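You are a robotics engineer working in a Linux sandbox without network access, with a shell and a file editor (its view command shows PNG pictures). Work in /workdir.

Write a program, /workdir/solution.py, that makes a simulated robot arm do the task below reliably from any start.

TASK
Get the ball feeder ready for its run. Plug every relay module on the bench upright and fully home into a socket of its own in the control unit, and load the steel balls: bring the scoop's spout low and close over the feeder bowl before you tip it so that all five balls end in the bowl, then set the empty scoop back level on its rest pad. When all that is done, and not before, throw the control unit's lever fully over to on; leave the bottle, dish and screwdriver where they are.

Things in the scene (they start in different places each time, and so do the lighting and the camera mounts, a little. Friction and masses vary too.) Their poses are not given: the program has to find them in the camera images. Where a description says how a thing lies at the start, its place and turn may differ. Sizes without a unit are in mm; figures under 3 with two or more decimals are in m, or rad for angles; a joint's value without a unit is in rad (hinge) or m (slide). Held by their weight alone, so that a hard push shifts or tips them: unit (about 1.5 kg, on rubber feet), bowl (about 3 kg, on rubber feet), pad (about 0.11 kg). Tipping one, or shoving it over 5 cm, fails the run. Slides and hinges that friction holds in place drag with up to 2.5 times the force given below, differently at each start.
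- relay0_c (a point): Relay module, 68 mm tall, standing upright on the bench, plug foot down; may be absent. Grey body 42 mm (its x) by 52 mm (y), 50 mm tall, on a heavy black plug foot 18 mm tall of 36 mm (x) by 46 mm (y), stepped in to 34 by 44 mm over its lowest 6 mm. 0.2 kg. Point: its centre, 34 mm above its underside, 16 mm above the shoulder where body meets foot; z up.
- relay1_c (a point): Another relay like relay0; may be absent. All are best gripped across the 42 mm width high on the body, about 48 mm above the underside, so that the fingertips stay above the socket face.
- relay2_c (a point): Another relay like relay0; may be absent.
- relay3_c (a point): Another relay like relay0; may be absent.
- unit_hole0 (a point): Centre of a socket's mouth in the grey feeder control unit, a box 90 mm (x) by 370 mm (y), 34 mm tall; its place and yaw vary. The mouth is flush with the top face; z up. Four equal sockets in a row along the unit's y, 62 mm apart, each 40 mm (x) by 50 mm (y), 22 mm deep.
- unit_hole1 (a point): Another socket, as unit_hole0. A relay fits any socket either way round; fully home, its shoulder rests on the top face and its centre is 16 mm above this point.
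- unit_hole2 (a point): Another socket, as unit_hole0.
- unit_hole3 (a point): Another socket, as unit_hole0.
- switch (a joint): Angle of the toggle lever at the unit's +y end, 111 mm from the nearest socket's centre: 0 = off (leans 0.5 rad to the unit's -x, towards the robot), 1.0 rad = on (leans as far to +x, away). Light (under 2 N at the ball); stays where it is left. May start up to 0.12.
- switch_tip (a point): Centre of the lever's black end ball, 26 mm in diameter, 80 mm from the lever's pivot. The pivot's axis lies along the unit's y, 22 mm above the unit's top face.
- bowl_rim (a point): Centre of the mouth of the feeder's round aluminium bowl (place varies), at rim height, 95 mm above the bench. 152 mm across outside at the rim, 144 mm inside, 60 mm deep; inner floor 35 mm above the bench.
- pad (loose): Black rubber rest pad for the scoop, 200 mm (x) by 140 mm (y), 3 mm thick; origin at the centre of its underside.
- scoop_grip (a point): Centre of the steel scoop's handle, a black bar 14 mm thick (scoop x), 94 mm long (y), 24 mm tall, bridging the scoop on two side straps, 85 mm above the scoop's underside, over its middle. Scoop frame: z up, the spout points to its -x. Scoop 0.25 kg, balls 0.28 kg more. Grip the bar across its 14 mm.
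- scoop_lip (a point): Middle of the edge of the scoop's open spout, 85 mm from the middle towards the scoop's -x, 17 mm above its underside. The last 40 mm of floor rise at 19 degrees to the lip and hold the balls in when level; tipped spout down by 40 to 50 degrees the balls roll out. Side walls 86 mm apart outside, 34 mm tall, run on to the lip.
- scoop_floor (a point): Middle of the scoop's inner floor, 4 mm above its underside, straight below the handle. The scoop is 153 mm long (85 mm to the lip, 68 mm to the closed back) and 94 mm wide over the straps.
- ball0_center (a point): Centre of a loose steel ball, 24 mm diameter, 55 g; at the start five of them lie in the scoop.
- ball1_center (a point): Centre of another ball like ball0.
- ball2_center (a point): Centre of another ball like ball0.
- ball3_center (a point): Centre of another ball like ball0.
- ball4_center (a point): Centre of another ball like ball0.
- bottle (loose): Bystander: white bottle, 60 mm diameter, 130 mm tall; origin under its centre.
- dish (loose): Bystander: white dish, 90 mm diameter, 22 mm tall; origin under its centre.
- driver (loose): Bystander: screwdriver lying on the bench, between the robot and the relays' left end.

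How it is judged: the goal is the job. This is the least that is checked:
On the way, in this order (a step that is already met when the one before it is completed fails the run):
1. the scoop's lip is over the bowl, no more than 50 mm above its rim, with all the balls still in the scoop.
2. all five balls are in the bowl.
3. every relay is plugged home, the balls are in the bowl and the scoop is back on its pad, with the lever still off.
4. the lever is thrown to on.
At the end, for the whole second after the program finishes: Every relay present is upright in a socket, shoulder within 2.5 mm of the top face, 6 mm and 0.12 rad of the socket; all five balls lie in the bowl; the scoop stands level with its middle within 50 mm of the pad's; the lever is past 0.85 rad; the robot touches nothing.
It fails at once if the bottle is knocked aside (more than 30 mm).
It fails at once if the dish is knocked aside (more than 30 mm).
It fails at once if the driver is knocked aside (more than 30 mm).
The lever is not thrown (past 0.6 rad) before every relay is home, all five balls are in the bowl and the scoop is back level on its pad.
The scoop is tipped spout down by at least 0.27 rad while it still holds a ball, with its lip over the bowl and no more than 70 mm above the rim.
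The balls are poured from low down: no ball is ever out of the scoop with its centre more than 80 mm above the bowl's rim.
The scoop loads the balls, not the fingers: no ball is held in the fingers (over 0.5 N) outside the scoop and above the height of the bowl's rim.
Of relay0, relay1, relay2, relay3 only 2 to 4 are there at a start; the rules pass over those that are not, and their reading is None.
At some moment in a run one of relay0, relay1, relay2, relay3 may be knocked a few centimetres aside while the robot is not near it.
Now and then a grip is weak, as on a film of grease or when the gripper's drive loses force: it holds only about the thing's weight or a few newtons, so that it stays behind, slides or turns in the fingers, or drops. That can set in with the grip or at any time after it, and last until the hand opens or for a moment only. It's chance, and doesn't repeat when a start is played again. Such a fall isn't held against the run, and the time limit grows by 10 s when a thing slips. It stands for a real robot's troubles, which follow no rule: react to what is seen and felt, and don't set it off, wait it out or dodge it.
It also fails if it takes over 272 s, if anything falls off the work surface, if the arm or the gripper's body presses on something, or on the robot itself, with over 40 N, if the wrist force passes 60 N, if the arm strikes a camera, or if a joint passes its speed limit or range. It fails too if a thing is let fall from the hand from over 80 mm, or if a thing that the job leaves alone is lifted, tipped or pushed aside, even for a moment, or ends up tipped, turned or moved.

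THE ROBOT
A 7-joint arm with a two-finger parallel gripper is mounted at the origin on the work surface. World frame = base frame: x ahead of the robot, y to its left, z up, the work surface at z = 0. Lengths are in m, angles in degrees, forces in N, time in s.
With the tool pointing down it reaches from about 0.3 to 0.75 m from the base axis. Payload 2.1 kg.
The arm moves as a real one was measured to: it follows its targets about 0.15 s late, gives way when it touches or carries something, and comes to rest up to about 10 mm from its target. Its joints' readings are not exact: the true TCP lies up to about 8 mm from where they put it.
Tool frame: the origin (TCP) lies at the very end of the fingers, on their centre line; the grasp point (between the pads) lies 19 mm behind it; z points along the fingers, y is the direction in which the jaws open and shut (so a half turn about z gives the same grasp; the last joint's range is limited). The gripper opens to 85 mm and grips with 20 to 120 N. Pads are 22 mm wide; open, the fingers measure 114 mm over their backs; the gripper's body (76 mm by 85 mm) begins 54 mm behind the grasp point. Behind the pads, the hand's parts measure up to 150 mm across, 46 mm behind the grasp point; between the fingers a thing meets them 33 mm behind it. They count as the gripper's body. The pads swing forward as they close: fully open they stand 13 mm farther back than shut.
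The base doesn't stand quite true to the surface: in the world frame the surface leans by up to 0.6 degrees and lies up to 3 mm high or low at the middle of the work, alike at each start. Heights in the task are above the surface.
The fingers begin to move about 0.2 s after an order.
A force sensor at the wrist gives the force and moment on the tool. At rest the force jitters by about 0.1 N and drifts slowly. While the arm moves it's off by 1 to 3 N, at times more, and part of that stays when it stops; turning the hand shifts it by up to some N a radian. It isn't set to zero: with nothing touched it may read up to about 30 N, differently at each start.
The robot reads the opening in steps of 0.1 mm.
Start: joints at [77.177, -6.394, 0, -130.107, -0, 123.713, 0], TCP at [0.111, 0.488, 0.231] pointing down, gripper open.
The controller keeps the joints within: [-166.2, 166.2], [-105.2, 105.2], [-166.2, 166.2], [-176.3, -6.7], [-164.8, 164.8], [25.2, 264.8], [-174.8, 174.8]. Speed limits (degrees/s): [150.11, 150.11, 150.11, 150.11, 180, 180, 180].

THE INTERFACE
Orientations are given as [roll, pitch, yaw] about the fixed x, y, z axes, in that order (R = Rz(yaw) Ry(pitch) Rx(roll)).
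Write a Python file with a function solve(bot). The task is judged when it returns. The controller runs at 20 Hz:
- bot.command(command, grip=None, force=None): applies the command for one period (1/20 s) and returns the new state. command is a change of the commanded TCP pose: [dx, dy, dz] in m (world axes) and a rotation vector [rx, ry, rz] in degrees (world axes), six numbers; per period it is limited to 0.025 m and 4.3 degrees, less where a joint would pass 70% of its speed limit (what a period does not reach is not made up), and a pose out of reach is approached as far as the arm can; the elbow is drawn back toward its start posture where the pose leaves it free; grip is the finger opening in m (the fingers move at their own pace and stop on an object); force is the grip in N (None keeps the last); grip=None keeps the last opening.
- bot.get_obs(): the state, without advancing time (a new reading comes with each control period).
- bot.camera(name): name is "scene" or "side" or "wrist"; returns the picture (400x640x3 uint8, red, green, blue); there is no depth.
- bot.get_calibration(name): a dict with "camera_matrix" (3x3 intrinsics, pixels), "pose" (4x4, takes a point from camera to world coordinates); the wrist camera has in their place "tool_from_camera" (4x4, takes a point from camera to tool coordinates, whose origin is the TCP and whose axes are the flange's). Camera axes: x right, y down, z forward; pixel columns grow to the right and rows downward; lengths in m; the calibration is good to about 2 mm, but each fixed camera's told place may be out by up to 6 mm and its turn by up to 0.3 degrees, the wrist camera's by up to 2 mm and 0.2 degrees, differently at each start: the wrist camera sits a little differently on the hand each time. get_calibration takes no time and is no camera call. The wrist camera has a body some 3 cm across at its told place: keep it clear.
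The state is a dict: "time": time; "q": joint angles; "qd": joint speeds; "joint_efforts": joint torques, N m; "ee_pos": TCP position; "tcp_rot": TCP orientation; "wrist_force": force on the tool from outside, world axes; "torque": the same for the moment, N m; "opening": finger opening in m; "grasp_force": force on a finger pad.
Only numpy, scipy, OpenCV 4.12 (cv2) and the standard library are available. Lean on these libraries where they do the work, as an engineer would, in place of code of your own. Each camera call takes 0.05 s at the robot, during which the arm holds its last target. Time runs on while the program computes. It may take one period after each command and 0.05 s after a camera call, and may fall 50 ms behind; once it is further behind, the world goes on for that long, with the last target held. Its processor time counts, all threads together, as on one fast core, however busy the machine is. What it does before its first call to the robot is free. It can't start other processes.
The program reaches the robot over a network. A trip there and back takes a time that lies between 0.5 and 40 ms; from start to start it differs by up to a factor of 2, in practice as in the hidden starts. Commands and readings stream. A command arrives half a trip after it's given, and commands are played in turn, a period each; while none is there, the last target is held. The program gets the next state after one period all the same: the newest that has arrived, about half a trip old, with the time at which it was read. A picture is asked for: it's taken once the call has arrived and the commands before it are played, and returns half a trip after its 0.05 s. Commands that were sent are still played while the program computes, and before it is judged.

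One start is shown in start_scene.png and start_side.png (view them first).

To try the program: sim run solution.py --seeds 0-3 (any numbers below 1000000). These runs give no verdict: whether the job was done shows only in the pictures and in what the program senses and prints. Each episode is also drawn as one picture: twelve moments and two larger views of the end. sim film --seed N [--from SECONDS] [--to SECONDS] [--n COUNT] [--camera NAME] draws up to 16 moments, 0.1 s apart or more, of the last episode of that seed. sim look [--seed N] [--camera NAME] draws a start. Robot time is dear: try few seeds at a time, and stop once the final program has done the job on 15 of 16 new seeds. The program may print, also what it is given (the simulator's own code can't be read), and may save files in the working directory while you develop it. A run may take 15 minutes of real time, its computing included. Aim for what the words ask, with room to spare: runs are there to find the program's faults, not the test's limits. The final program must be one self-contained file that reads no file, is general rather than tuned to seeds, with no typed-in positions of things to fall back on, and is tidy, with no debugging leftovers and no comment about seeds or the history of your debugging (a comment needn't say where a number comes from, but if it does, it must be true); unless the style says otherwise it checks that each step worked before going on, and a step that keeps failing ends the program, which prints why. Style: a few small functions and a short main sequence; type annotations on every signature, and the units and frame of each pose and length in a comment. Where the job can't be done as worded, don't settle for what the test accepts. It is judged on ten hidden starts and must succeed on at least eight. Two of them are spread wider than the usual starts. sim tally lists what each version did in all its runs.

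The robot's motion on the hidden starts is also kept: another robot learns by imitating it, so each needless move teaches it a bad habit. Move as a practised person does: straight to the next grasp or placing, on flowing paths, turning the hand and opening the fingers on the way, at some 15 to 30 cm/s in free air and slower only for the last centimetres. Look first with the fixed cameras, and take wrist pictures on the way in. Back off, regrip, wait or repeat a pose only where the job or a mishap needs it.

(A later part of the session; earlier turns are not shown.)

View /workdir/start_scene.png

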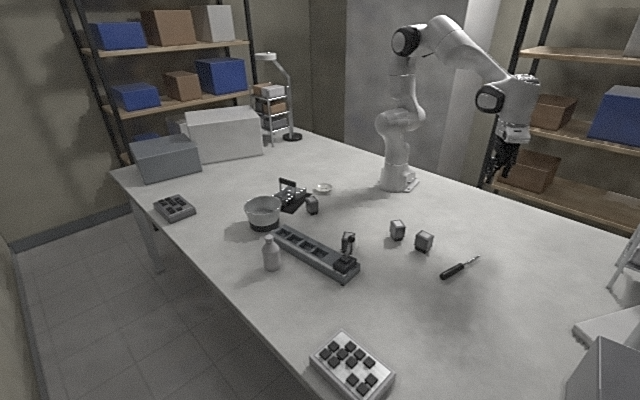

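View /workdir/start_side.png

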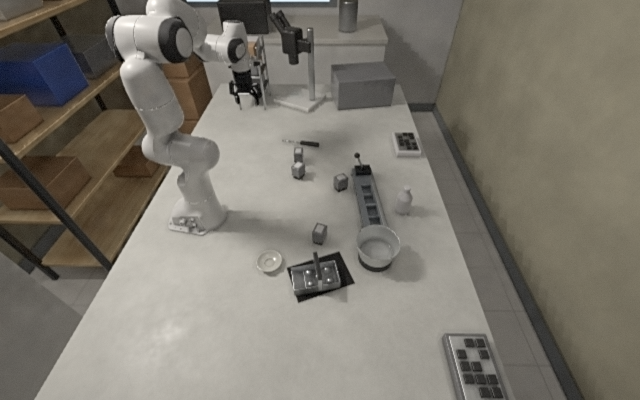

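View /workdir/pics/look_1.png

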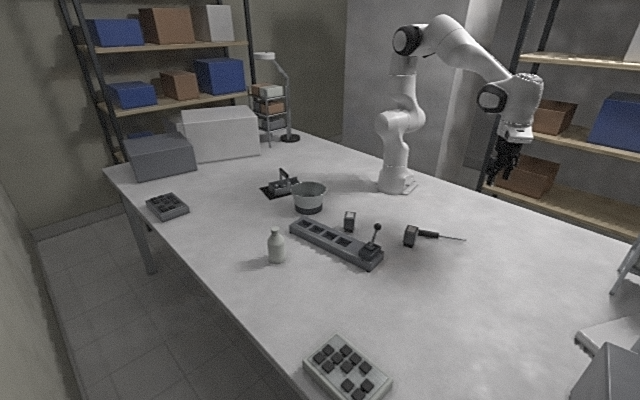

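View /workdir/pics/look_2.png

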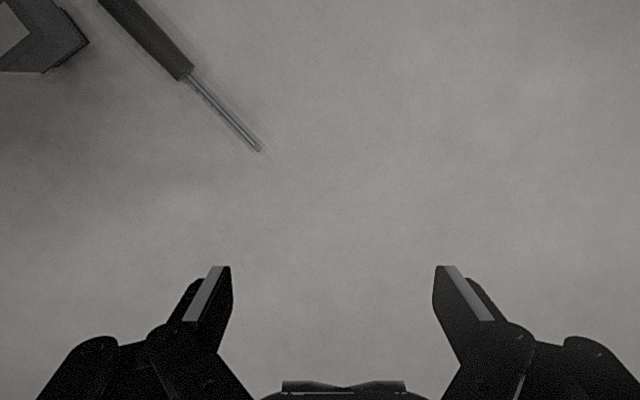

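```bash
cd /workdir; sed -i 's/; print(o)//; s/; print(n,c)//' probe0.py; time sim run probe0.py --seeds 1-11 | tail -3; ls data
cat > rect.py <<'E'
import numpy as np, cv2, pickle, glob
def ortho(img,c,z,x0=0.1,x1=0.95,y0=-0.6,y1=0.6,res=0.002):
    xs=np.arange(x1,x0,-res); ys=np.arange(y1,y0,-res)
    X,Y=np.meshgrid(xs,ys,indexing='ij')
    P=np.stack([X,Y,np.full_like(X,z)],-1)
    T=np.linalg.inv(c['pose']); p=(P@T[:3,:3].T+T[:3,3])@c['camera_matrix'].T
    return cv2.remap(img,(p[...,0]/p[...,2]).astype('f4'),(p[...,1]/p[...,2]).astype('f4'),cv2.INTER_CUBIC)
if __name__=='__main__':
  fs=sorted(glob.glob('data/s_*.pkl'))
  for cam in ['side','scene']:
    t=[ortho(*pickle.load(open(f,'rb'))[cam],0.03) for f in fs]
    cv2.imwrite(f'o_{cam}.png',np.vstack([np.hstack(t[i:i+3]) for i in range(0,12,3)])[...,::-1])
E
python3 rect.py
```

View /workdir/o_side.png

View /workdir/o_scene.png

```text
seed 11: ran (1.45 s)
  peaks (forces smoothed over 0.04 s; joint_speed as a share of its limit): {'wrist_N': 0.04, 'joint_speed': 0.0}
11 run
s_1799219860177363074.pkl
s_1799219909427978636.pkl
s_1799219913546528954.pkl
s_1799219914343883498.pkl
s_1799219915010939159.pkl
s_1799219921436316129.pkl
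s_1799219926149797689.pkl
s_1799219927856376987.pkl
s_1799219928325562551.pkl
s_1799219932838883046.pkl
s_1799219937260087150.pkl
s_1799219937691767115.pkl

real	0m50.045s
user	0m0.068s
sys	0m0.069s
```

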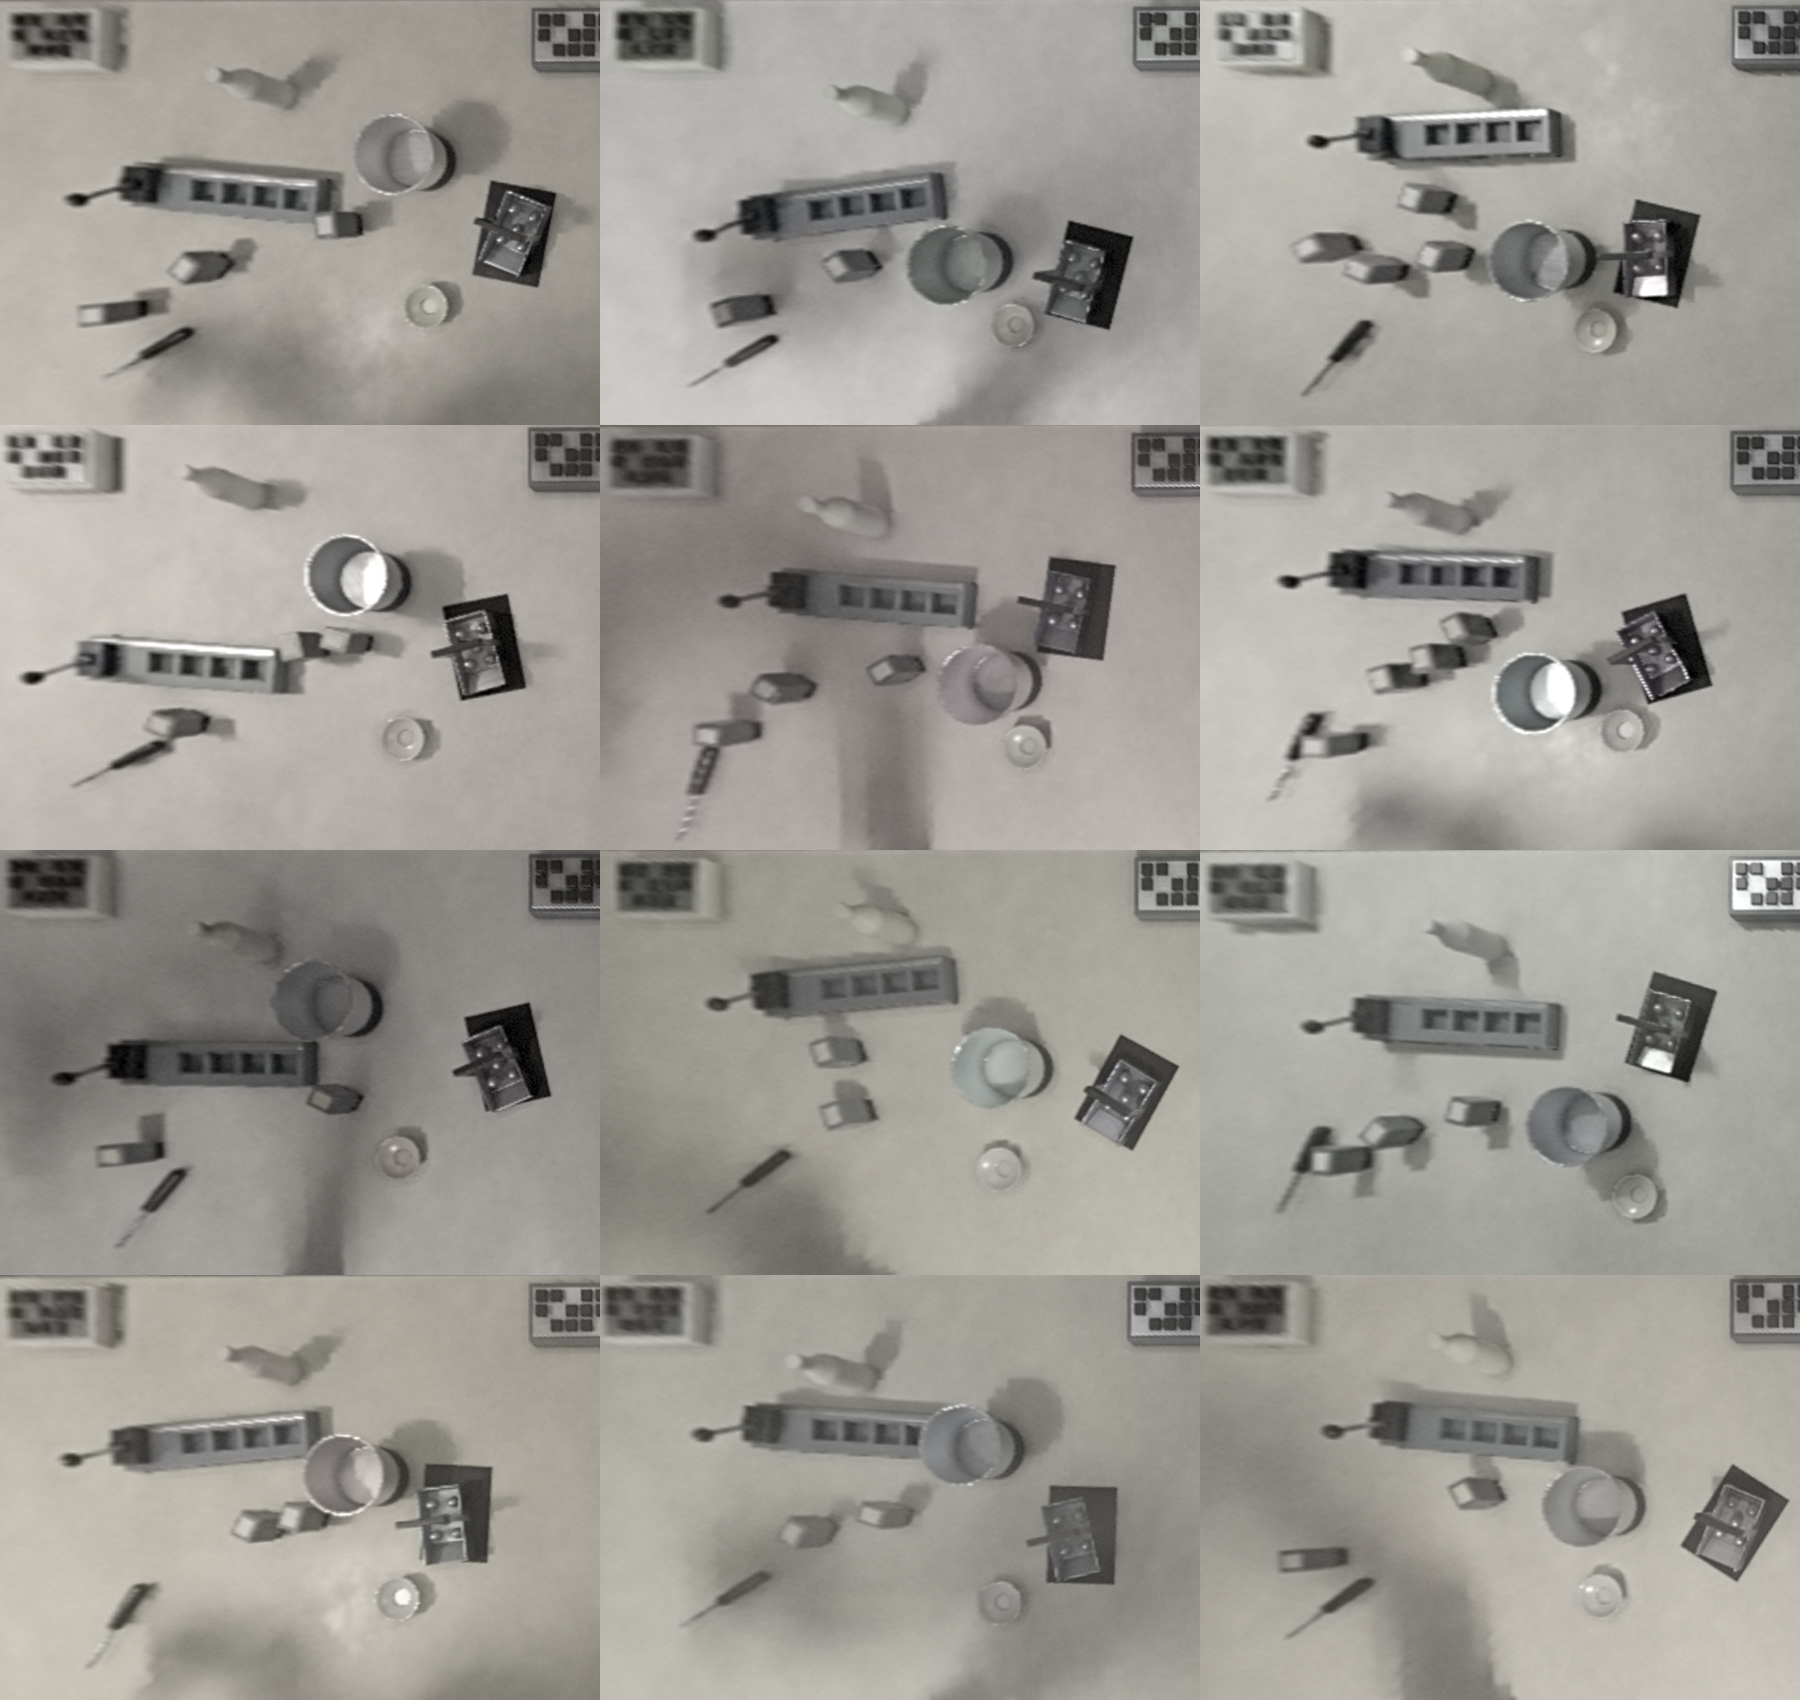

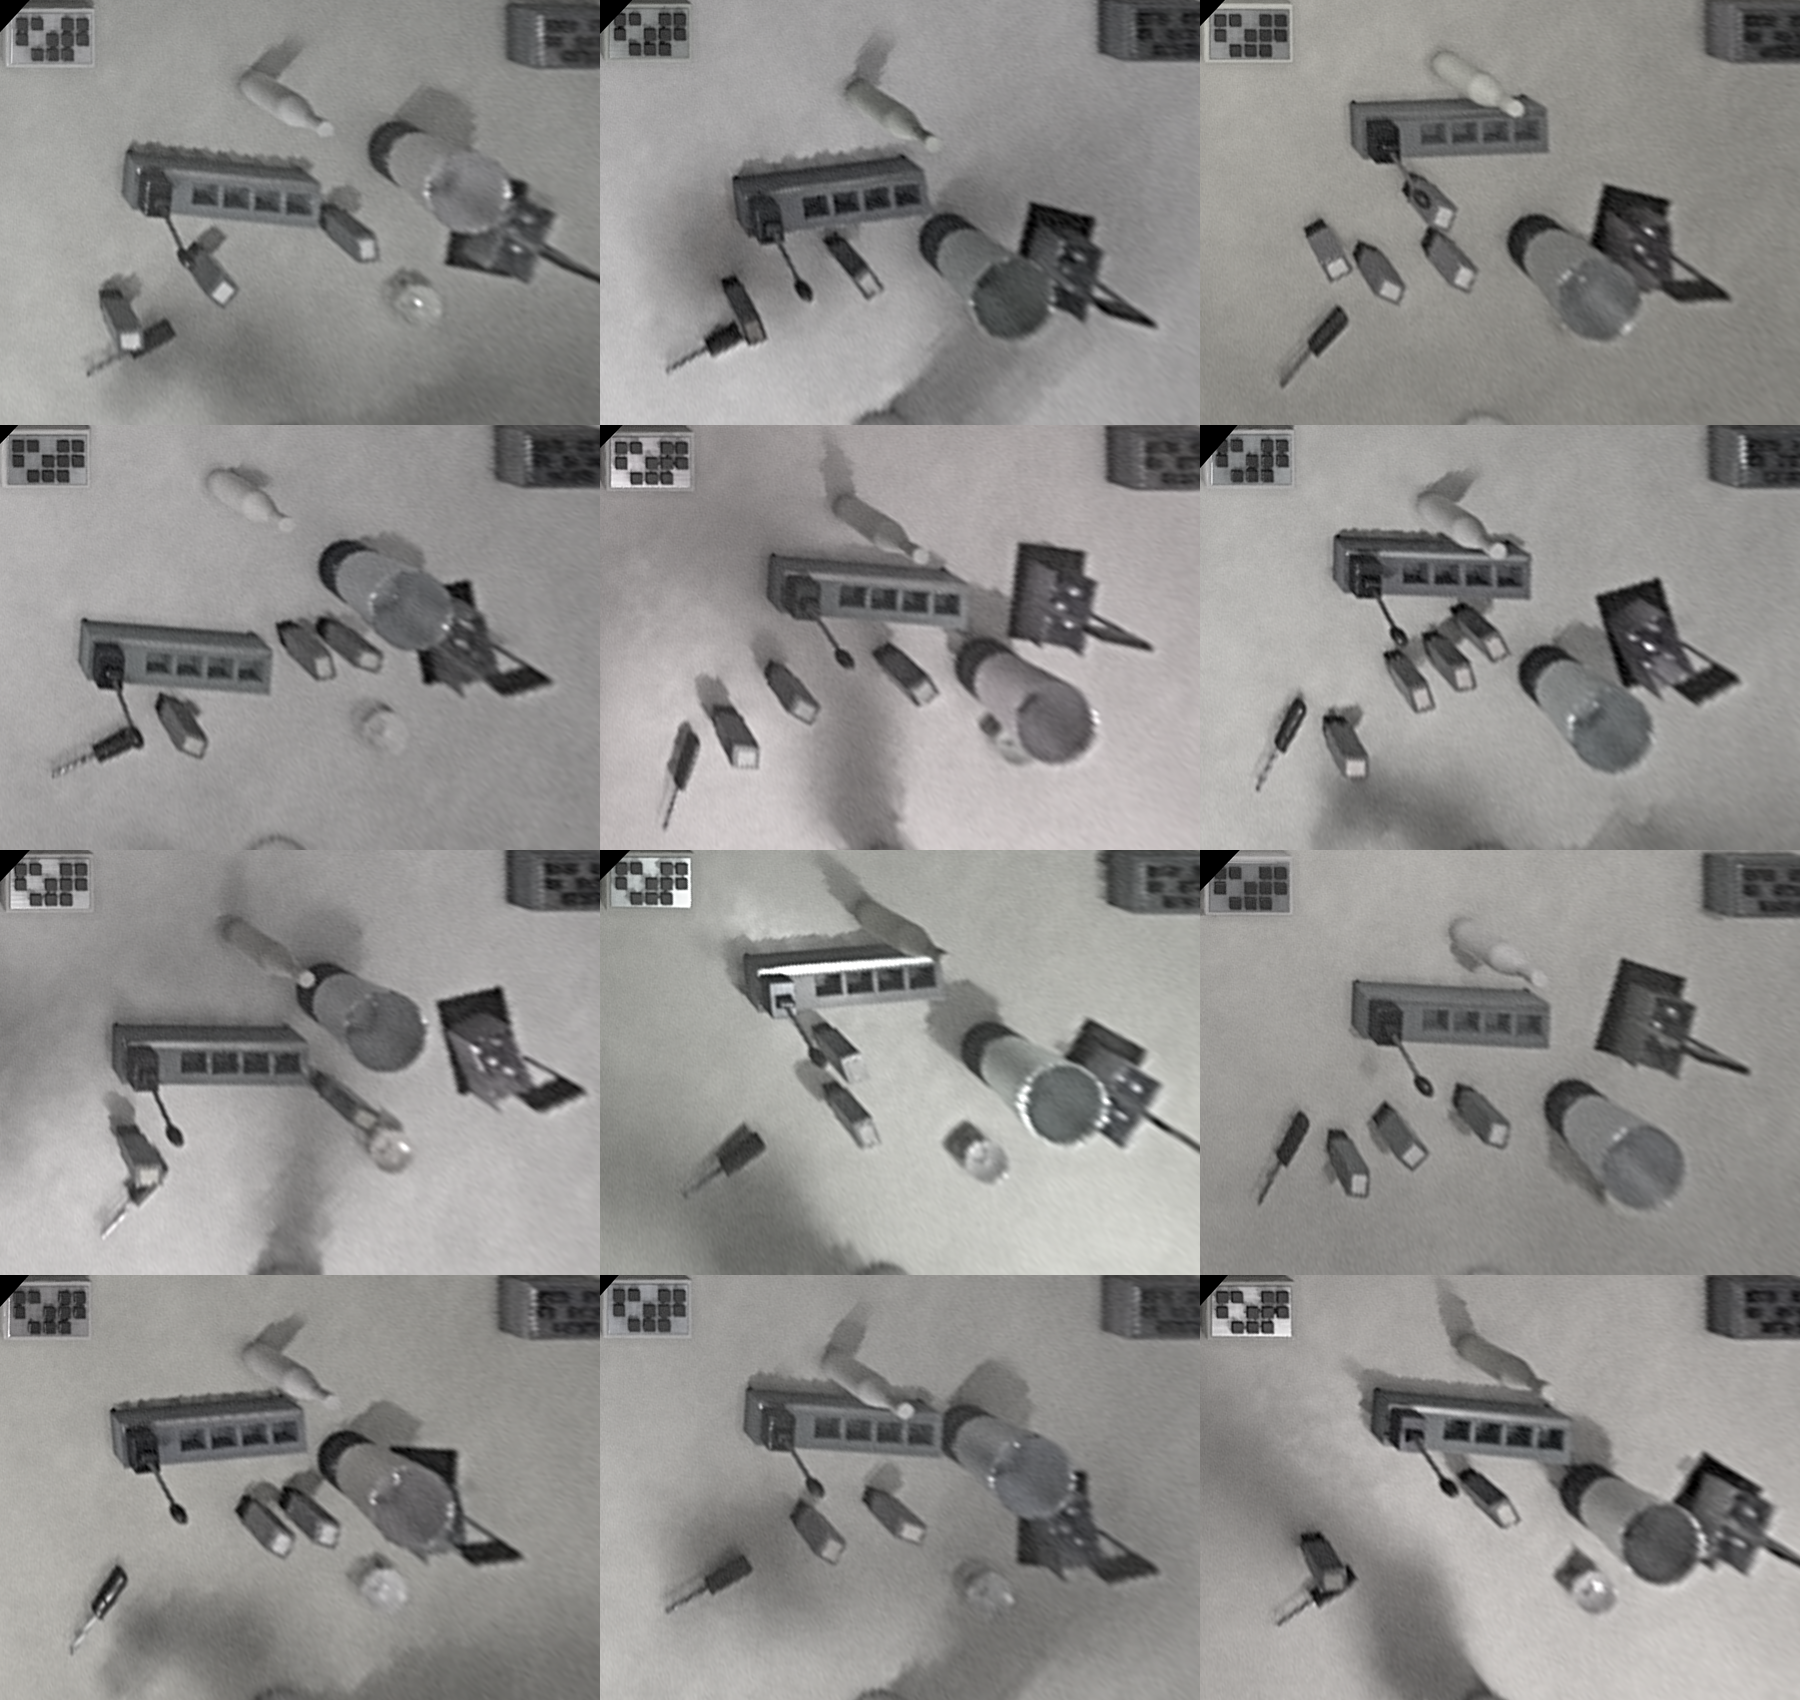

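```bash
cd /workdir; cat > probe1.py <<'E'
import numpy as np, cv2, pickle, time
from scipy.spatial.transform import Rotation as Rot
def solve(bot):
    o=bot.get_obs(); log=[]; pics=[]
    st={'p':o['ee_pos'].copy(),'R':Rot.from_euler('xyz',o['tcp_rot'],degrees=True)}
    def step(p,R,g=None):
        o=bot.command(np.r_[p-st['p'],(R*st['R'].inv()).as_rotvec(degrees=True)],grip=g)
        st['p'],st['R']=p,R; log.append((p,R.as_quat(),o))
    def pic():
        a=bot.get_obs(); im=bot.camera('wrist'); pics.append((im,a,bot.get_obs(),len(log)))
    def go(p,yaw,T,g=None,mid=False):
        p0,R0=st['p'],st['R']; R=Rot.from_euler('xyz',[180,0,yaw],degrees=True); rv=(R*R0.inv()).as_rotvec(); n=int(T*20)
        for i in range(1,n+1):
            s=i/n; s=s**3*(10-15*s+6*s*s)
            step(p0+s*(np.array(p)-p0),Rot.from_rotvec(rv*s)*R0,g)
            if mid and i==n//2: pic()
        for i in range(20): step(st['p'],st['R'])
        pic()
    pic()
    go([0.40,0.25,0.2],90,2.5,mid=True)
    go([0.42,0.20,0.11],110,1.2)
    go([0.55,0.20,0.2],90,1.5)
    go([0.55,0.12,0.10],90,1.5,g=0.042)
    go([0.553,0.12,0.10],90,0.3)
    go([0.553,0.123,0.10],90,0.3)
    go([0.55,0.12,0.10],90,0.3)
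    go([0.55,0.12,0.2],90,1.0,g=0.0)
    go([0.60,-0.15,0.22],90,2,g=0.085,mid=True)
    go([0.48,-0.36,0.22],70,2)
    go([0.48,-0.42,0.14],70,1.2,g=0.05)
    pickle.dump(dict(log=log,pics=pics,cal=bot.get_calibration('wrist')),open('data/p1.pkl','wb'))
E
time sim run probe1.py --seeds 0
cat > v1.py <<'E'
import numpy as np, cv2, pickle
from scipy.spatial.transform import Rotation as Rot
np.set_printoptions(precision=2,suppress=True,linewidth=200)
d=pickle.load(open('data/p1.pkl','rb'))
t=[p[0] for p in d['pics']]
t=[t[i] for i in (1,2,3,4,5,9,10,11,12,13)]; t+= [t[0]*0]*2
cv2.imwrite('v.png',np.vstack([np.hstack(t[i:i+3]) for i in range(0,12,3)])[...,::-1])
for im,a,b,n in d['pics']: print(n,a['time'],b['time'])
for i,(p,q,o) in enumerate(d['log']):
    if i<75 or i%6==0: print(i,'%.3f'%o['time'],p*1e3,(o['ee_pos']-p)*1e3,(Rot.from_euler('xyz',o['tcp_rot'],degrees=True)*Rot.from_quat(q).inv()).as_rotvec(degrees=True),o['wrist_force'],o['opening'])
E
python3 v1.py
```

View /workdir/v.png

```text
seed 0: ran (26.91 s, 0.09 s of it while the program computed)
  peaks (forces smoothed over 0.04 s; joint_speed as a share of its limit): {'wrist_N': 1.75, 'joint_speed': 0.23}
seed 0 drawn, picture: /workdir/pics/film_13_0.png
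1 run
0 0.0 0.05
25 1.3 1.35
70 3.6 3.6583
114 5.8583 5.9083
164 8.4083 8.4583
214 10.9583 11.0083
240 12.3083 12.3583
266 13.6583 13.7083
292 15.0083 15.0667
332 17.0667 17.1167
352 18.1167 18.1667
392 20.1667 20.2167
452 23.2167 23.2667
496 25.4667 25.5167
0 0.100 [110.89 487.13 231.24] [-0.05  0.02 -0.01] [0. 0. 0.] [  3.76   7.25 -12.23] 0.085386
1 0.150 [111.04 487.01 231.22] [-0.16  0.16  0.03] [ 0. -0. -0.] [  3.77   7.35 -12.26] 0.085386
2 0.200 [111.44 486.69 231.18] [-0.55  0.46  0.03] [-0.   -0.   -0.02] [  3.69   7.29 -12.36] 0.085386
3 0.250 [112.18 486.08 231.1 ] [-1.27  1.07  0.13] [-0.   -0.   -0.06] [  3.74   7.24 -12.26] 0.085386
4 0.300 [113.34 485.12 230.97] [-2.48  2.05  0.26] [ 0.   -0.   -0.11] [  3.68   7.32 -12.26] 0.085386
5 0.350 [115.01 483.76 230.79] [-4.02  3.34  0.39] [-0.    0.   -0.19] [  3.6    7.65 -12.08] 0.085386
6 0.400 [117.23 481.94 230.55] [-5.83  4.95  0.51] [-0.02  0.01 -0.35] [  3.26   7.45 -11.95] 0.085386
7 0.450 [120.05 479.62 230.25] [-7.86  6.71  0.43] [-0.06  0.03 -0.58] [  3.48   7.51 -11.87] 0.085386
8 0.500 [123.51 476.79 229.88] [-9.86  8.66  0.24] [-0.13  0.07 -0.84] [  3.13   7.59 -11.99] 0.085386
9 0.550 [127.62 473.42 229.43] [-11.73  10.71  -0.12] [-0.22  0.11 -1.07] [  3.03   7.75 -12.68] 0.085386
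10 0.600 [132.39 469.5  228.92] [-13.48  12.87  -0.65] [-0.35  0.17 -1.28] [  2.68   7.59 -12.26] 0.085386
11 0.650 [137.83 465.04 228.33] [-15.03  15.03  -1.31] [-0.49  0.24 -1.48] [  2.96   8.42 -12.2 ] 0.085386
12 0.700 [143.93 460.04 227.67] [-16.48  17.11  -1.79] [-0.63  0.32 -1.68] [  2.63   7.81 -12.37] 0.085386
13 0.750 [150.67 454.51 226.94] [-17.94  19.01  -2.12] [-0.76  0.41 -1.87] [  2.23   7.27 -11.92] 0.085386
14 0.800 [158.02 448.48 226.15] [-19.42  20.73  -2.2 ] [-0.88  0.52 -2.05] [  2.89   8.04 -12.86] 0.085386
15 0.850 [165.96 441.97 225.29] [-20.96  22.23  -2.06] [-0.97  0.64 -2.24] [  3.42   7.08 -12.28] 0.085386
16 0.900 [174.44 435.01 224.37] [-22.38  23.47  -1.71] [-1.05  0.74 -2.41] [  2.8    7.34 -12.61] 0.085386
17 0.950 [183.41 427.65 223.4 ] [-23.67  24.41  -1.26] [-1.13  0.81 -2.57] [  2.89   7.15 -12.9 ] 0.085386
18 1.000 [192.84 419.92 222.38] [-24.91  25.05  -0.8 ] [-1.23  0.88 -2.71] [  3.52   7.93 -12.86] 0.085386
19 1.050 [202.65 411.87 221.32] [-25.93  25.46  -0.34] [-1.32  0.93 -2.85] [  3.31   7.91 -11.98] 0.085386
20 1.100 [212.8  403.55 220.23] [-26.94  25.65   0.06] [-1.42  1.   -2.97] [  3.43   7.63 -12.53] 0.085386
21 1.150 [223.22 395.   219.1 ] [-27.81  25.61   0.43] [-1.52  1.07 -3.08] [  3.86   7.73 -12.3 ] 0.085386
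22 1.200 [233.84 386.29 217.95] [-28.58  25.46   0.71] [-1.6   1.14 -3.18] [  4.14   8.36 -12.65] 0.085386
23 1.250 [244.6  377.46 216.79] [-29.09  25.39   0.98] [-1.63  1.19 -3.26] [  3.13   7.67 -12.26] 0.085386
24 1.300 [255.43 368.58 215.62] [-29.38  25.27   1.16] [-1.61  1.24 -3.34] [  2.35   7.35 -12.53] 0.085386
25 1.400 [266.27 359.69 214.45] [-19.11  16.19   0.13] [-1.5   1.31 -2.98] [  4.96   7.56 -12.91] 0.085386
26 1.450 [277.03 350.87 213.29] [-21.64  17.82   0.43] [-1.38  1.4  -3.18] [  4.61   5.66 -12.5 ] 0.085386
27 1.500 [287.65 342.15 212.14] [-25.56  20.59   0.87] [-1.28  1.43 -3.24] [  3.7    8.09 -12.31] 0.085386
28 1.550 [298.07 333.61 211.01] [-28.97  23.12   1.25] [-1.24  1.39 -3.2 ] [  2.51   8.52 -12.01] 0.085386
29 1.600 [308.22 325.28 209.92] [-30.82  24.51   1.42] [-1.22  1.33 -3.16] [  2.55   8.86 -11.85] 0.085386
30 1.650 [318.03 317.23 208.86] [-30.95  24.54   1.42] [-1.19  1.28 -3.15] [  3.14   8.77 -11.53] 0.085386
31 1.700 [327.46 309.5  207.84] [-29.89  23.34   1.53] [-1.12  1.27 -3.17] [  3.33   7.96 -12.61] 0.085386
32 1.750 [336.43 302.14 206.87] [-28.3   21.36   1.8 ] [-1.    1.28 -3.18] [  3.58   8.15 -12.7 ] 0.085386
33 1.800 [344.91 295.18 205.95] [-26.64  19.15   2.33] [-0.83  1.29 -3.17] [  3.27   7.7  -12.7 ] 0.085386
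34 1.850 [352.85 288.67 205.09] [-25.27  16.99   2.99] [-0.63  1.3  -3.13] [  4.57   6.79 -12.73] 0.085386
35 1.900 [360.2  282.64 204.3 ] [-24.31  15.08   3.66] [-0.42  1.29 -3.05] [  4.37   6.75 -12.24] 0.085386
36 1.950 [366.94 277.12 203.57] [-23.73  13.45   4.22] [-0.22  1.27 -2.93] [  4.86   6.92 -12.58] 0.085386
37 2.000 [373.04 272.11 202.91] [-23.22  11.96   4.51] [-0.03  1.23 -2.79] [  3.83   6.89 -11.89] 0.085386
38 2.050 [378.48 267.65 202.33] [-22.73  10.51   4.35] [ 0.12  1.18 -2.63] [  4.51   7.24 -11.98] 0.085386
39 2.100 [383.25 263.74 201.81] [-21.96   9.06   3.95] [ 0.22  1.11 -2.46] [  3.29   7.1  -11.72] 0.085386
40 2.150 [387.36 260.37 201.37] [-20.83   7.6    3.53] [ 0.27  1.03 -2.27] [  3.04   7.49 -12.62] 0.085386
41 2.200 [390.82 257.53 200.99] [-19.29   6.16   3.15] [ 0.27  0.96 -2.09] [  2.77   6.76 -12.15] 0.085386
42 2.250 [393.64 255.22 200.69] [-17.44   4.72   2.8 ] [ 0.24  0.87 -1.91] [  3.8    7.04 -11.8 ] 0.085386
43 2.300 [395.86 253.4  200.45] [-15.52   3.36   2.49] [ 0.17  0.8  -1.72] [  3.51   7.68 -11.89] 0.085386
44 2.350 [397.53 252.03 200.27] [-13.5    2.05   2.25] [ 0.1   0.74 -1.55] [  3.59   7.22 -12.56] 0.085386
45 2.400 [398.69 251.07 200.14] [-11.62   0.74   1.92] [ 0.01  0.7  -1.39] [  3.5    7.2  -12.68] 0.085386
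46 2.450 [399.43 250.47 200.06] [-9.85 -0.5   1.6 ] [-0.07  0.67 -1.24] [  3.41   7.64 -12.43] 0.085386
47 2.500 [399.83 250.14 200.02] [-8.26 -1.63  1.34] [-0.14  0.65 -1.1 ] [  3.27   7.2  -12.47] 0.085386
48 2.550 [399.98 250.02 200.  ] [-6.95 -2.63  1.08] [-0.2   0.64 -0.99] [  3.44   7.2  -12.34] 0.085386
49 2.600 [400. 250. 200.] [-5.99 -3.33  0.91] [-0.25  0.62 -0.88] [  3.39   7.04 -12.33] 0.085386
50 2.650 [400. 250. 200.] [-5.48 -3.64  0.84] [-0.3   0.6  -0.79] [  3.6    7.27 -12.34] 0.085386
51 2.700 [400. 250. 200.] [-5.28 -3.65  0.86] [-0.35  0.56 -0.71] [  3.34   7.5  -12.5 ] 0.085386
52 2.750 [400. 250. 200.] [-5.35 -3.52  0.88] [-0.4   0.53 -0.65] [  3.26   7.58 -12.48] 0.085386
53 2.800 [400. 250. 200.] [-5.4  -3.32  1.01] [-0.44  0.48 -0.59] [  3.34   7.5  -12.47] 0.085386
54 2.850 [400. 250. 200.] [-5.45 -3.21  1.13] [-0.48  0.44 -0.55] [  3.12   7.35 -12.27] 0.085386
55 2.900 [400. 250. 200.] [-5.4  -3.21  1.22] [-0.51  0.4  -0.52] [  3.25   7.37 -12.29] 0.085386
56 2.950 [400. 250. 200.] [-5.32 -3.34  1.28] [-0.56  0.37 -0.5 ] [  3.27   7.5  -12.26] 0.085386
57 3.000 [400. 250. 200.] [-5.13 -3.56  1.36] [-0.6   0.33 -0.49] [  3.12   7.16 -12.27] 0.085386
58 3.050 [400. 250. 200.] [-4.98 -3.8   1.38] [-0.64  0.3  -0.47] [  3.27   7.33 -12.21] 0.085386
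59 3.100 [400. 250. 200.] [-4.86 -4.04  1.35] [-0.69  0.28 -0.45] [  3.43   7.64 -12.28] 0.085386
60 3.150 [400. 250. 200.] [-4.71 -4.22  1.37] [-0.73  0.25 -0.44] [  3.36   7.4  -12.54] 0.085386
61 3.200 [400. 250. 200.] [-4.63 -4.37  1.33] [-0.78  0.22 -0.42] [  3.22   7.3  -12.34] 0.085386
62 3.250 [400. 250. 200.] [-4.55 -4.48  1.36] [-0.81  0.2  -0.41] [  3.32   7.36 -12.2 ] 0.085386
63 3.300 [400. 250. 200.] [-4.54 -4.55  1.32] [-0.84  0.19 -0.4 ] [  3.27   7.41 -12.35] 0.085386
64 3.350 [400. 250. 200.] [-4.53 -4.59  1.32] [-0.86  0.18 -0.4 ] [  3.23   7.39 -12.2 ] 0.085386
65 3.400 [400. 250. 200.] [-4.55 -4.57  1.3 ] [-0.87  0.18 -0.39] [  3.22   7.42 -12.31] 0.085386
66 3.450 [400. 250. 200.] [-4.53 -4.62  1.3 ] [-0.88  0.18 -0.4 ] [  3.22   7.44 -12.33] 0.085386
67 3.500 [400. 250. 200.] [-4.53 -4.65  1.28] [-0.88  0.18 -0.39] [  3.25   7.51 -12.31] 0.085386
68 3.550 [400. 250. 200.] [-4.55 -4.62  1.3 ] [-0.88  0.18 -0.39] [  3.27   7.4  -12.31] 0.085386
69 3.600 [400. 250. 200.] [-4.53 -4.65  1.31] [-0.89  0.17 -0.39] [  3.14   7.48 -12.38] 0.085386
70 3.708 [400.01 249.97 199.94] [-4.55 -4.66  1.36] [-0.9   0.18 -0.4 ] [  3.18   7.42 -12.39] 0.085386
71 3.758 [400.1  249.75 199.54] [-4.63 -4.47  1.73] [-0.9   0.18 -0.49] [  3.2    7.45 -12.34] 0.085386
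72 3.808 [400.32 249.2  198.56] [-4.85 -3.97  2.67] [-0.91  0.18 -0.7 ] [  3.17   7.42 -12.44] 0.085386
73 3.858 [400.71 248.23 196.81] [-5.2  -3.08  4.34] [-0.92  0.18 -1.06] [  3.18   7.49 -12.19] 0.085386
74 3.908 [401.29 246.77 194.19] [-5.68 -1.89  6.73] [-0.94  0.2  -1.53] [  3.23   7.63 -12.25] 0.085386
78 4.108 [405.5  236.24 175.23] [-7.    4.11 18.91] [-1.13  0.32 -4.09] [  3.49   7.61 -11.17] 0.085386
84 4.408 [414.5  213.76 134.77] [-9.16  6.41 21.73] [-1.43  0.67 -6.09] [  2.12   8.23 -12.02] 0.085386
90 4.708 [419.68 200.8  111.44] [-6.28  0.    8.35] [-1.33  0.84 -3.41] [  2.4    6.46 -12.43] 0.085386
96 5.008 [420. 200. 110.] [-2.64 -3.81  0.77] [-1.18  0.73 -0.7 ] [  2.68   7.07 -12.25] 0.085386
102 5.308 [420. 200. 110.] [-2.85 -2.92  0.82] [-1.16  0.7  -0.37] [  2.43   7.13 -12.26] 0.085386
108 5.608 [420. 200. 110.] [-2.76 -3.1   0.81] [-1.17  0.7  -0.35] [  2.46   7.24 -12.19] 0.085386
114 5.958 [420.05 200.   110.03] [-2.82 -3.13  0.76] [-1.17  0.7  -0.34] [  2.38   7.25 -12.28] 0.085386
120 6.258 [431.27 200.   117.81] [-12.36  -3.54  -6.15] [-1.06  0.57  1.19] [  1.54   6.96 -12.68] 0.085386
126 6.558 [468.94 200.   143.88] [-21.2   -2.58 -11.97] [ 0.14 -1.57  4.66] [  0.8    5.99 -12.72] 0.085386
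132 6.858 [515.99 200.   176.46] [-22.8   -3.07 -10.62] [ 0.27 -2.27  5.49] [  3.4    6.93 -11.22] 0.085386
138 7.158 [545.39 200.   196.81] [-11.14  -3.28  -4.42] [ 0.05 -2.11  3.65] [  3.78   8.3  -10.78] 0.085386
144 7.458 [550. 200. 200.] [ 0.56 -2.81  0.18] [-0.26 -1.53  1.48] [  3.37   7.62 -12.14] 0.085386
150 7.758 [550. 200. 200.] [ 0.6  -1.94 -0.5 ] [-0.26 -1.25  1.11] [  3.23   7.52 -12.31] 0.085386
156 8.058 [550. 200. 200.] [ 0.6  -1.73 -0.48] [-0.16 -1.21  1.04] [  3.31   7.45 -12.32] 0.085386
162 8.358 [550. 200. 200.] [ 0.5  -1.35 -0.54] [-0.06 -1.17  1.01] [  3.18   7.2  -12.21] 0.085386
168 8.708 [550.   197.16 196.45] [0.5  1.51 2.93] [ 0.02 -1.13  0.96] [  3.17   7.31 -11.98] 0.07980000000000001
174 9.008 [550.   179.07 173.84] [-0.8   9.44 15.33] [-0.39 -0.11  0.08] [  3.51   7.73 -11.14] 0.042028
180 9.308 [550.   150.12 137.65] [-4.45 11.14 18.97] [-0.99  1.23 -0.7 ] [  3.16   6.96 -12.51] 0.042028
186 9.608 [550.   126.94 108.67] [-4.7   5.47 11.92] [-1.19  1.26 -0.61] [  4.26   6.86 -11.51] 0.042028
192 9.908 [550.   120.03 100.04] [-4.07 -2.42  2.5 ] [-1.24  1.07 -0.47] [  3.09   7.39 -12.75] 0.042028
198 10.208 [550. 120. 100.] [-3.52 -2.8   1.45] [-1.18  0.92 -0.37] [  3.11   7.56 -12.25] 0.042028
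204 10.508 [550. 120. 100.] [-3.56 -2.52  1.36] [-1.06  0.95 -0.39] [  3.31   7.36 -12.16] 0.042028
210 10.808 [550. 120. 100.] [-3.62 -2.16  1.27] [-0.95  0.97 -0.4 ] [  3.2    7.28 -12.09] 0.042028
216 11.158 [551.5 120.  100. ] [-5.16 -1.83  1.2 ] [-0.84  0.99 -0.41] [  3.11   7.42 -12.23] 0.042028
222 11.458 [553. 120. 100.] [-5.85 -2.16  1.38] [-0.74  0.86 -0.49] [  3.3    7.29 -12.31] 0.042028
228 11.758 [553. 120. 100.] [-5.89 -1.77  1.33] [-0.65  0.87 -0.49] [  3.21   7.38 -12.19] 0.042028
234 12.058 [553. 120. 100.] [-5.94 -1.59  1.27] [-0.58  0.89 -0.5 ] [  3.34   7.44 -12.29] 0.042028
240 12.408 [553.   120.11 100.  ] [-5.96 -1.47  1.26] [-0.51  0.9  -0.5 ] [  3.12   7.47 -12.34] 0.042028
246 12.708 [553. 123. 100.] [-6.3  -2.25  1.27] [-0.43  0.89 -0.31] [  3.18   7.16 -12.15] 0.042028
252 13.008 [553. 123. 100.] [-6.46 -1.25  1.26] [-0.39  0.89 -0.23] [  3.45   7.12 -12.18] 0.042028
258 13.308 [553. 123. 100.] [-6.49 -1.22  1.22] [-0.35  0.91 -0.24] [  3.39   7.31 -12.29] 0.042028
264 13.608 [553. 123. 100.] [-6.51 -1.11  1.21] [-0.31  0.91 -0.25] [  3.29   7.36 -12.19] 0.042028
270 13.958 [550.11 120.11 100.  ] [-3.51  1.43  1.23] [-0.28  0.92 -0.29] [  2.82   7.42 -11.93] 0.042028
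276 14.258 [550. 120. 100.] [-2.99 -0.47  1.2 ] [-0.27  0.92 -0.51] [  3.23   7.32 -12.29] 0.042028
282 14.558 [550. 120. 100.] [-3.1   0.12  1.2 ] [-0.23  0.93 -0.46] [  3.27   7.31 -12.18] 0.042028
288 14.858 [550. 120. 100.] [-3.06  0.05  1.23] [-0.21  0.93 -0.48] [  3.19   7.31 -12.28] 0.042028
294 15.217 [550.   120.   102.66] [-3.13  0.12 -1.5 ] [-0.19  0.94 -0.48] [  3.26   7.35 -12.27] 0.042028
300 15.517 [550.   120.   140.69] [  2.87   1.69 -31.22] [ 0.05  0.01 -0.46] [  2.77   7.34 -13.4 ] 0.0062510000000000005
306 15.817 [550.   120.   189.65] [  7.98   3.63 -23.91] [ 0.53 -1.11 -0.45] [  3.78   7.48 -11.64] 0.0
312 16.117 [550. 120. 200.] [ 3.52  2.93 -1.24] [ 0.63 -0.95 -0.45] [  3.35   7.4  -11.4 ] 0.0
318 16.417 [550. 120. 200.] [ 2.47  2.74 -1.44] [ 0.59 -0.73 -0.44] [  3.27   7.26 -12.22] 0.0
324 16.717 [550. 120. 200.] [ 2.44  2.75 -1.48] [ 0.6  -0.73 -0.45] [  3.28   7.52 -12.2 ] 0.0
330 17.017 [550. 120. 200.] [ 2.47  2.77 -1.45] [ 0.6  -0.73 -0.44] [  3.35   7.45 -12.27] 0.0
336 17.367 [550.8  115.67 200.32] [ 1.74  6.76 -1.75] [ 0.61 -0.73 -0.48] [  3.24   7.56 -12.34] 0.005985000000000001
342 17.667 [556.58  84.46 202.63] [-1.04 23.36 -4.1 ] [ 0.59 -0.74 -0.92] [  2.64   8.72 -12.27] 0.050673
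348 17.967 [568.07  22.4  207.23] [-3.16 33.34 -5.8 ] [ 0.34 -0.93 -1.2 ] [  3.21   9.02 -11.53] 0.08498700000000001
354 18.317 [581.93 -52.4  212.77] [-7.25 27.79 -1.13] [-0.15 -1.33 -1.22] [  3.11   7.8  -11.92] 0.08498700000000001
360 18.617 [ 593.42 -114.46  217.37] [-7.95 23.22 -1.14] [-0.88 -1.42 -1.04] [  3.1    7.91 -12.11] 0.08498700000000001
366 18.917 [ 599.2  -145.67  219.68] [-4.71  7.39 -0.79] [-1.21 -1.13 -0.79] [  3.84   7.25 -12.19] 0.08498700000000001
372 19.217 [ 600. -150.  220.] [-1.58 -2.25 -0.55] [-1.24 -0.83 -0.6 ] [  3.12   7.39 -12.08] 0.08498700000000001
378 19.517 [ 600. -150.  220.] [-0.97 -0.76 -0.49] [-1.1  -0.76 -0.46] [  3.26   7.49 -12.2 ] 0.08498700000000001
384 19.817 [ 600. -150.  220.] [-0.89 -0.68 -0.62] [-0.92 -0.79 -0.48] [  3.16   7.35 -12.07] 0.08498700000000001
390 20.117 [ 600. -150.  220.] [-0.62 -0.06 -0.67] [-0.76 -0.83 -0.45] [  3.23   7.46 -12.11] 0.08498700000000001
396 20.467 [ 598.07 -153.37  220.  ] [ 1.36  3.33 -0.75] [-0.63 -0.86 -0.15] [  3.22   7.52 -12.21] 0.08498700000000001
402 20.767 [ 584.21 -177.64  220.  ] [10.92 14.77 -1.1 ] [-0.57 -0.67  0.92] [  2.88   8.04 -12.6 ] 0.08498700000000001
408 21.067 [ 556.62 -225.91  220.  ] [21.41 21.76 -4.51] [-0.55 -0.08  2.04] [  4.36   7.24 -12.31] 0.08498700000000001
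414 21.367 [ 523.38 -284.09  220.  ] [20.4  21.03 -3.77] [-0.66  0.4   2.43] [  3.39   7.38 -11.85] 0.08498700000000001
420 21.667 [ 495.79 -332.36  220.  ] [12.92 14.07 -3.11] [-0.78  0.71  1.84] [  3.61   7.77 -12.64] 0.08498700000000001
426 21.967 [ 481.93 -356.63  220.  ] [ 3.77  4.12 -2.88] [-0.84  0.8   0.61] [  3.39   7.36 -11.99] 0.08498700000000001
432 22.267 [ 480. -360.  220.] [-1.48 -2.19 -2.88] [-0.8   0.79 -0.25] [  3.92   7.3  -12.11] 0.08498700000000001
438 22.567 [ 480. -360.  220.] [-0.61 -0.95 -3.17] [-0.66  0.71 -0.13] [  4.12   7.38 -12.15] 0.08498700000000001
444 22.867 [ 480. -360.  220.] [-0.56 -0.74 -3.55] [-0.48  0.63 -0.15] [  4.28   7.57 -12.23] 0.08498700000000001
450 23.167 [ 480. -360.  220.] [-0.23 -0.2  -3.83] [-0.33  0.54 -0.13] [  3.99   7.3  -12.22] 0.08498700000000001
456 23.517 [ 480.   -363.87  214.84] [-0.16  3.81  1.12] [-0.18  0.47 -0.14] [  4.07   7.67 -12.25] 0.079401
462 23.817 [ 480.   -385.33  186.22] [-6.39 17.38 20.41] [ 0.13  0.95 -0.63] [  4.95   7.59 -11.32] 0.050008000000000004
468 24.117 [ 480.   -410.87  152.18] [-10.96  16.4   14.8 ] [-0.21  1.44 -0.62] [  4.13   7.68 -12.72] 0.050008000000000004
474 24.417 [ 480.   -419.96  140.05] [-9.23  5.91  1.7 ] [-0.27  1.56 -0.52] [  3.99   6.88 -12.35] 0.050008000000000004
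480 24.717 [ 480. -420.  140.] [-6.06  3.74  0.64] [-0.22  1.3  -0.43] [  3.63   7.36 -12.16] 0.050008000000000004
486 25.017 [ 480. -420.  140.] [-5.67  4.05  0.56] [-0.06  1.17 -0.44] [  3.81   7.35 -12.25] 0.050008000000000004
492 25.317 [ 480. -420.  140.] [-5.31  4.55  0.38] [ 0.08  1.06 -0.44] [  3.87   7.28 -12.23] 0.050008000000000004

real	1m34.749s
user	0m0.074s
sys	0m0.013s
```

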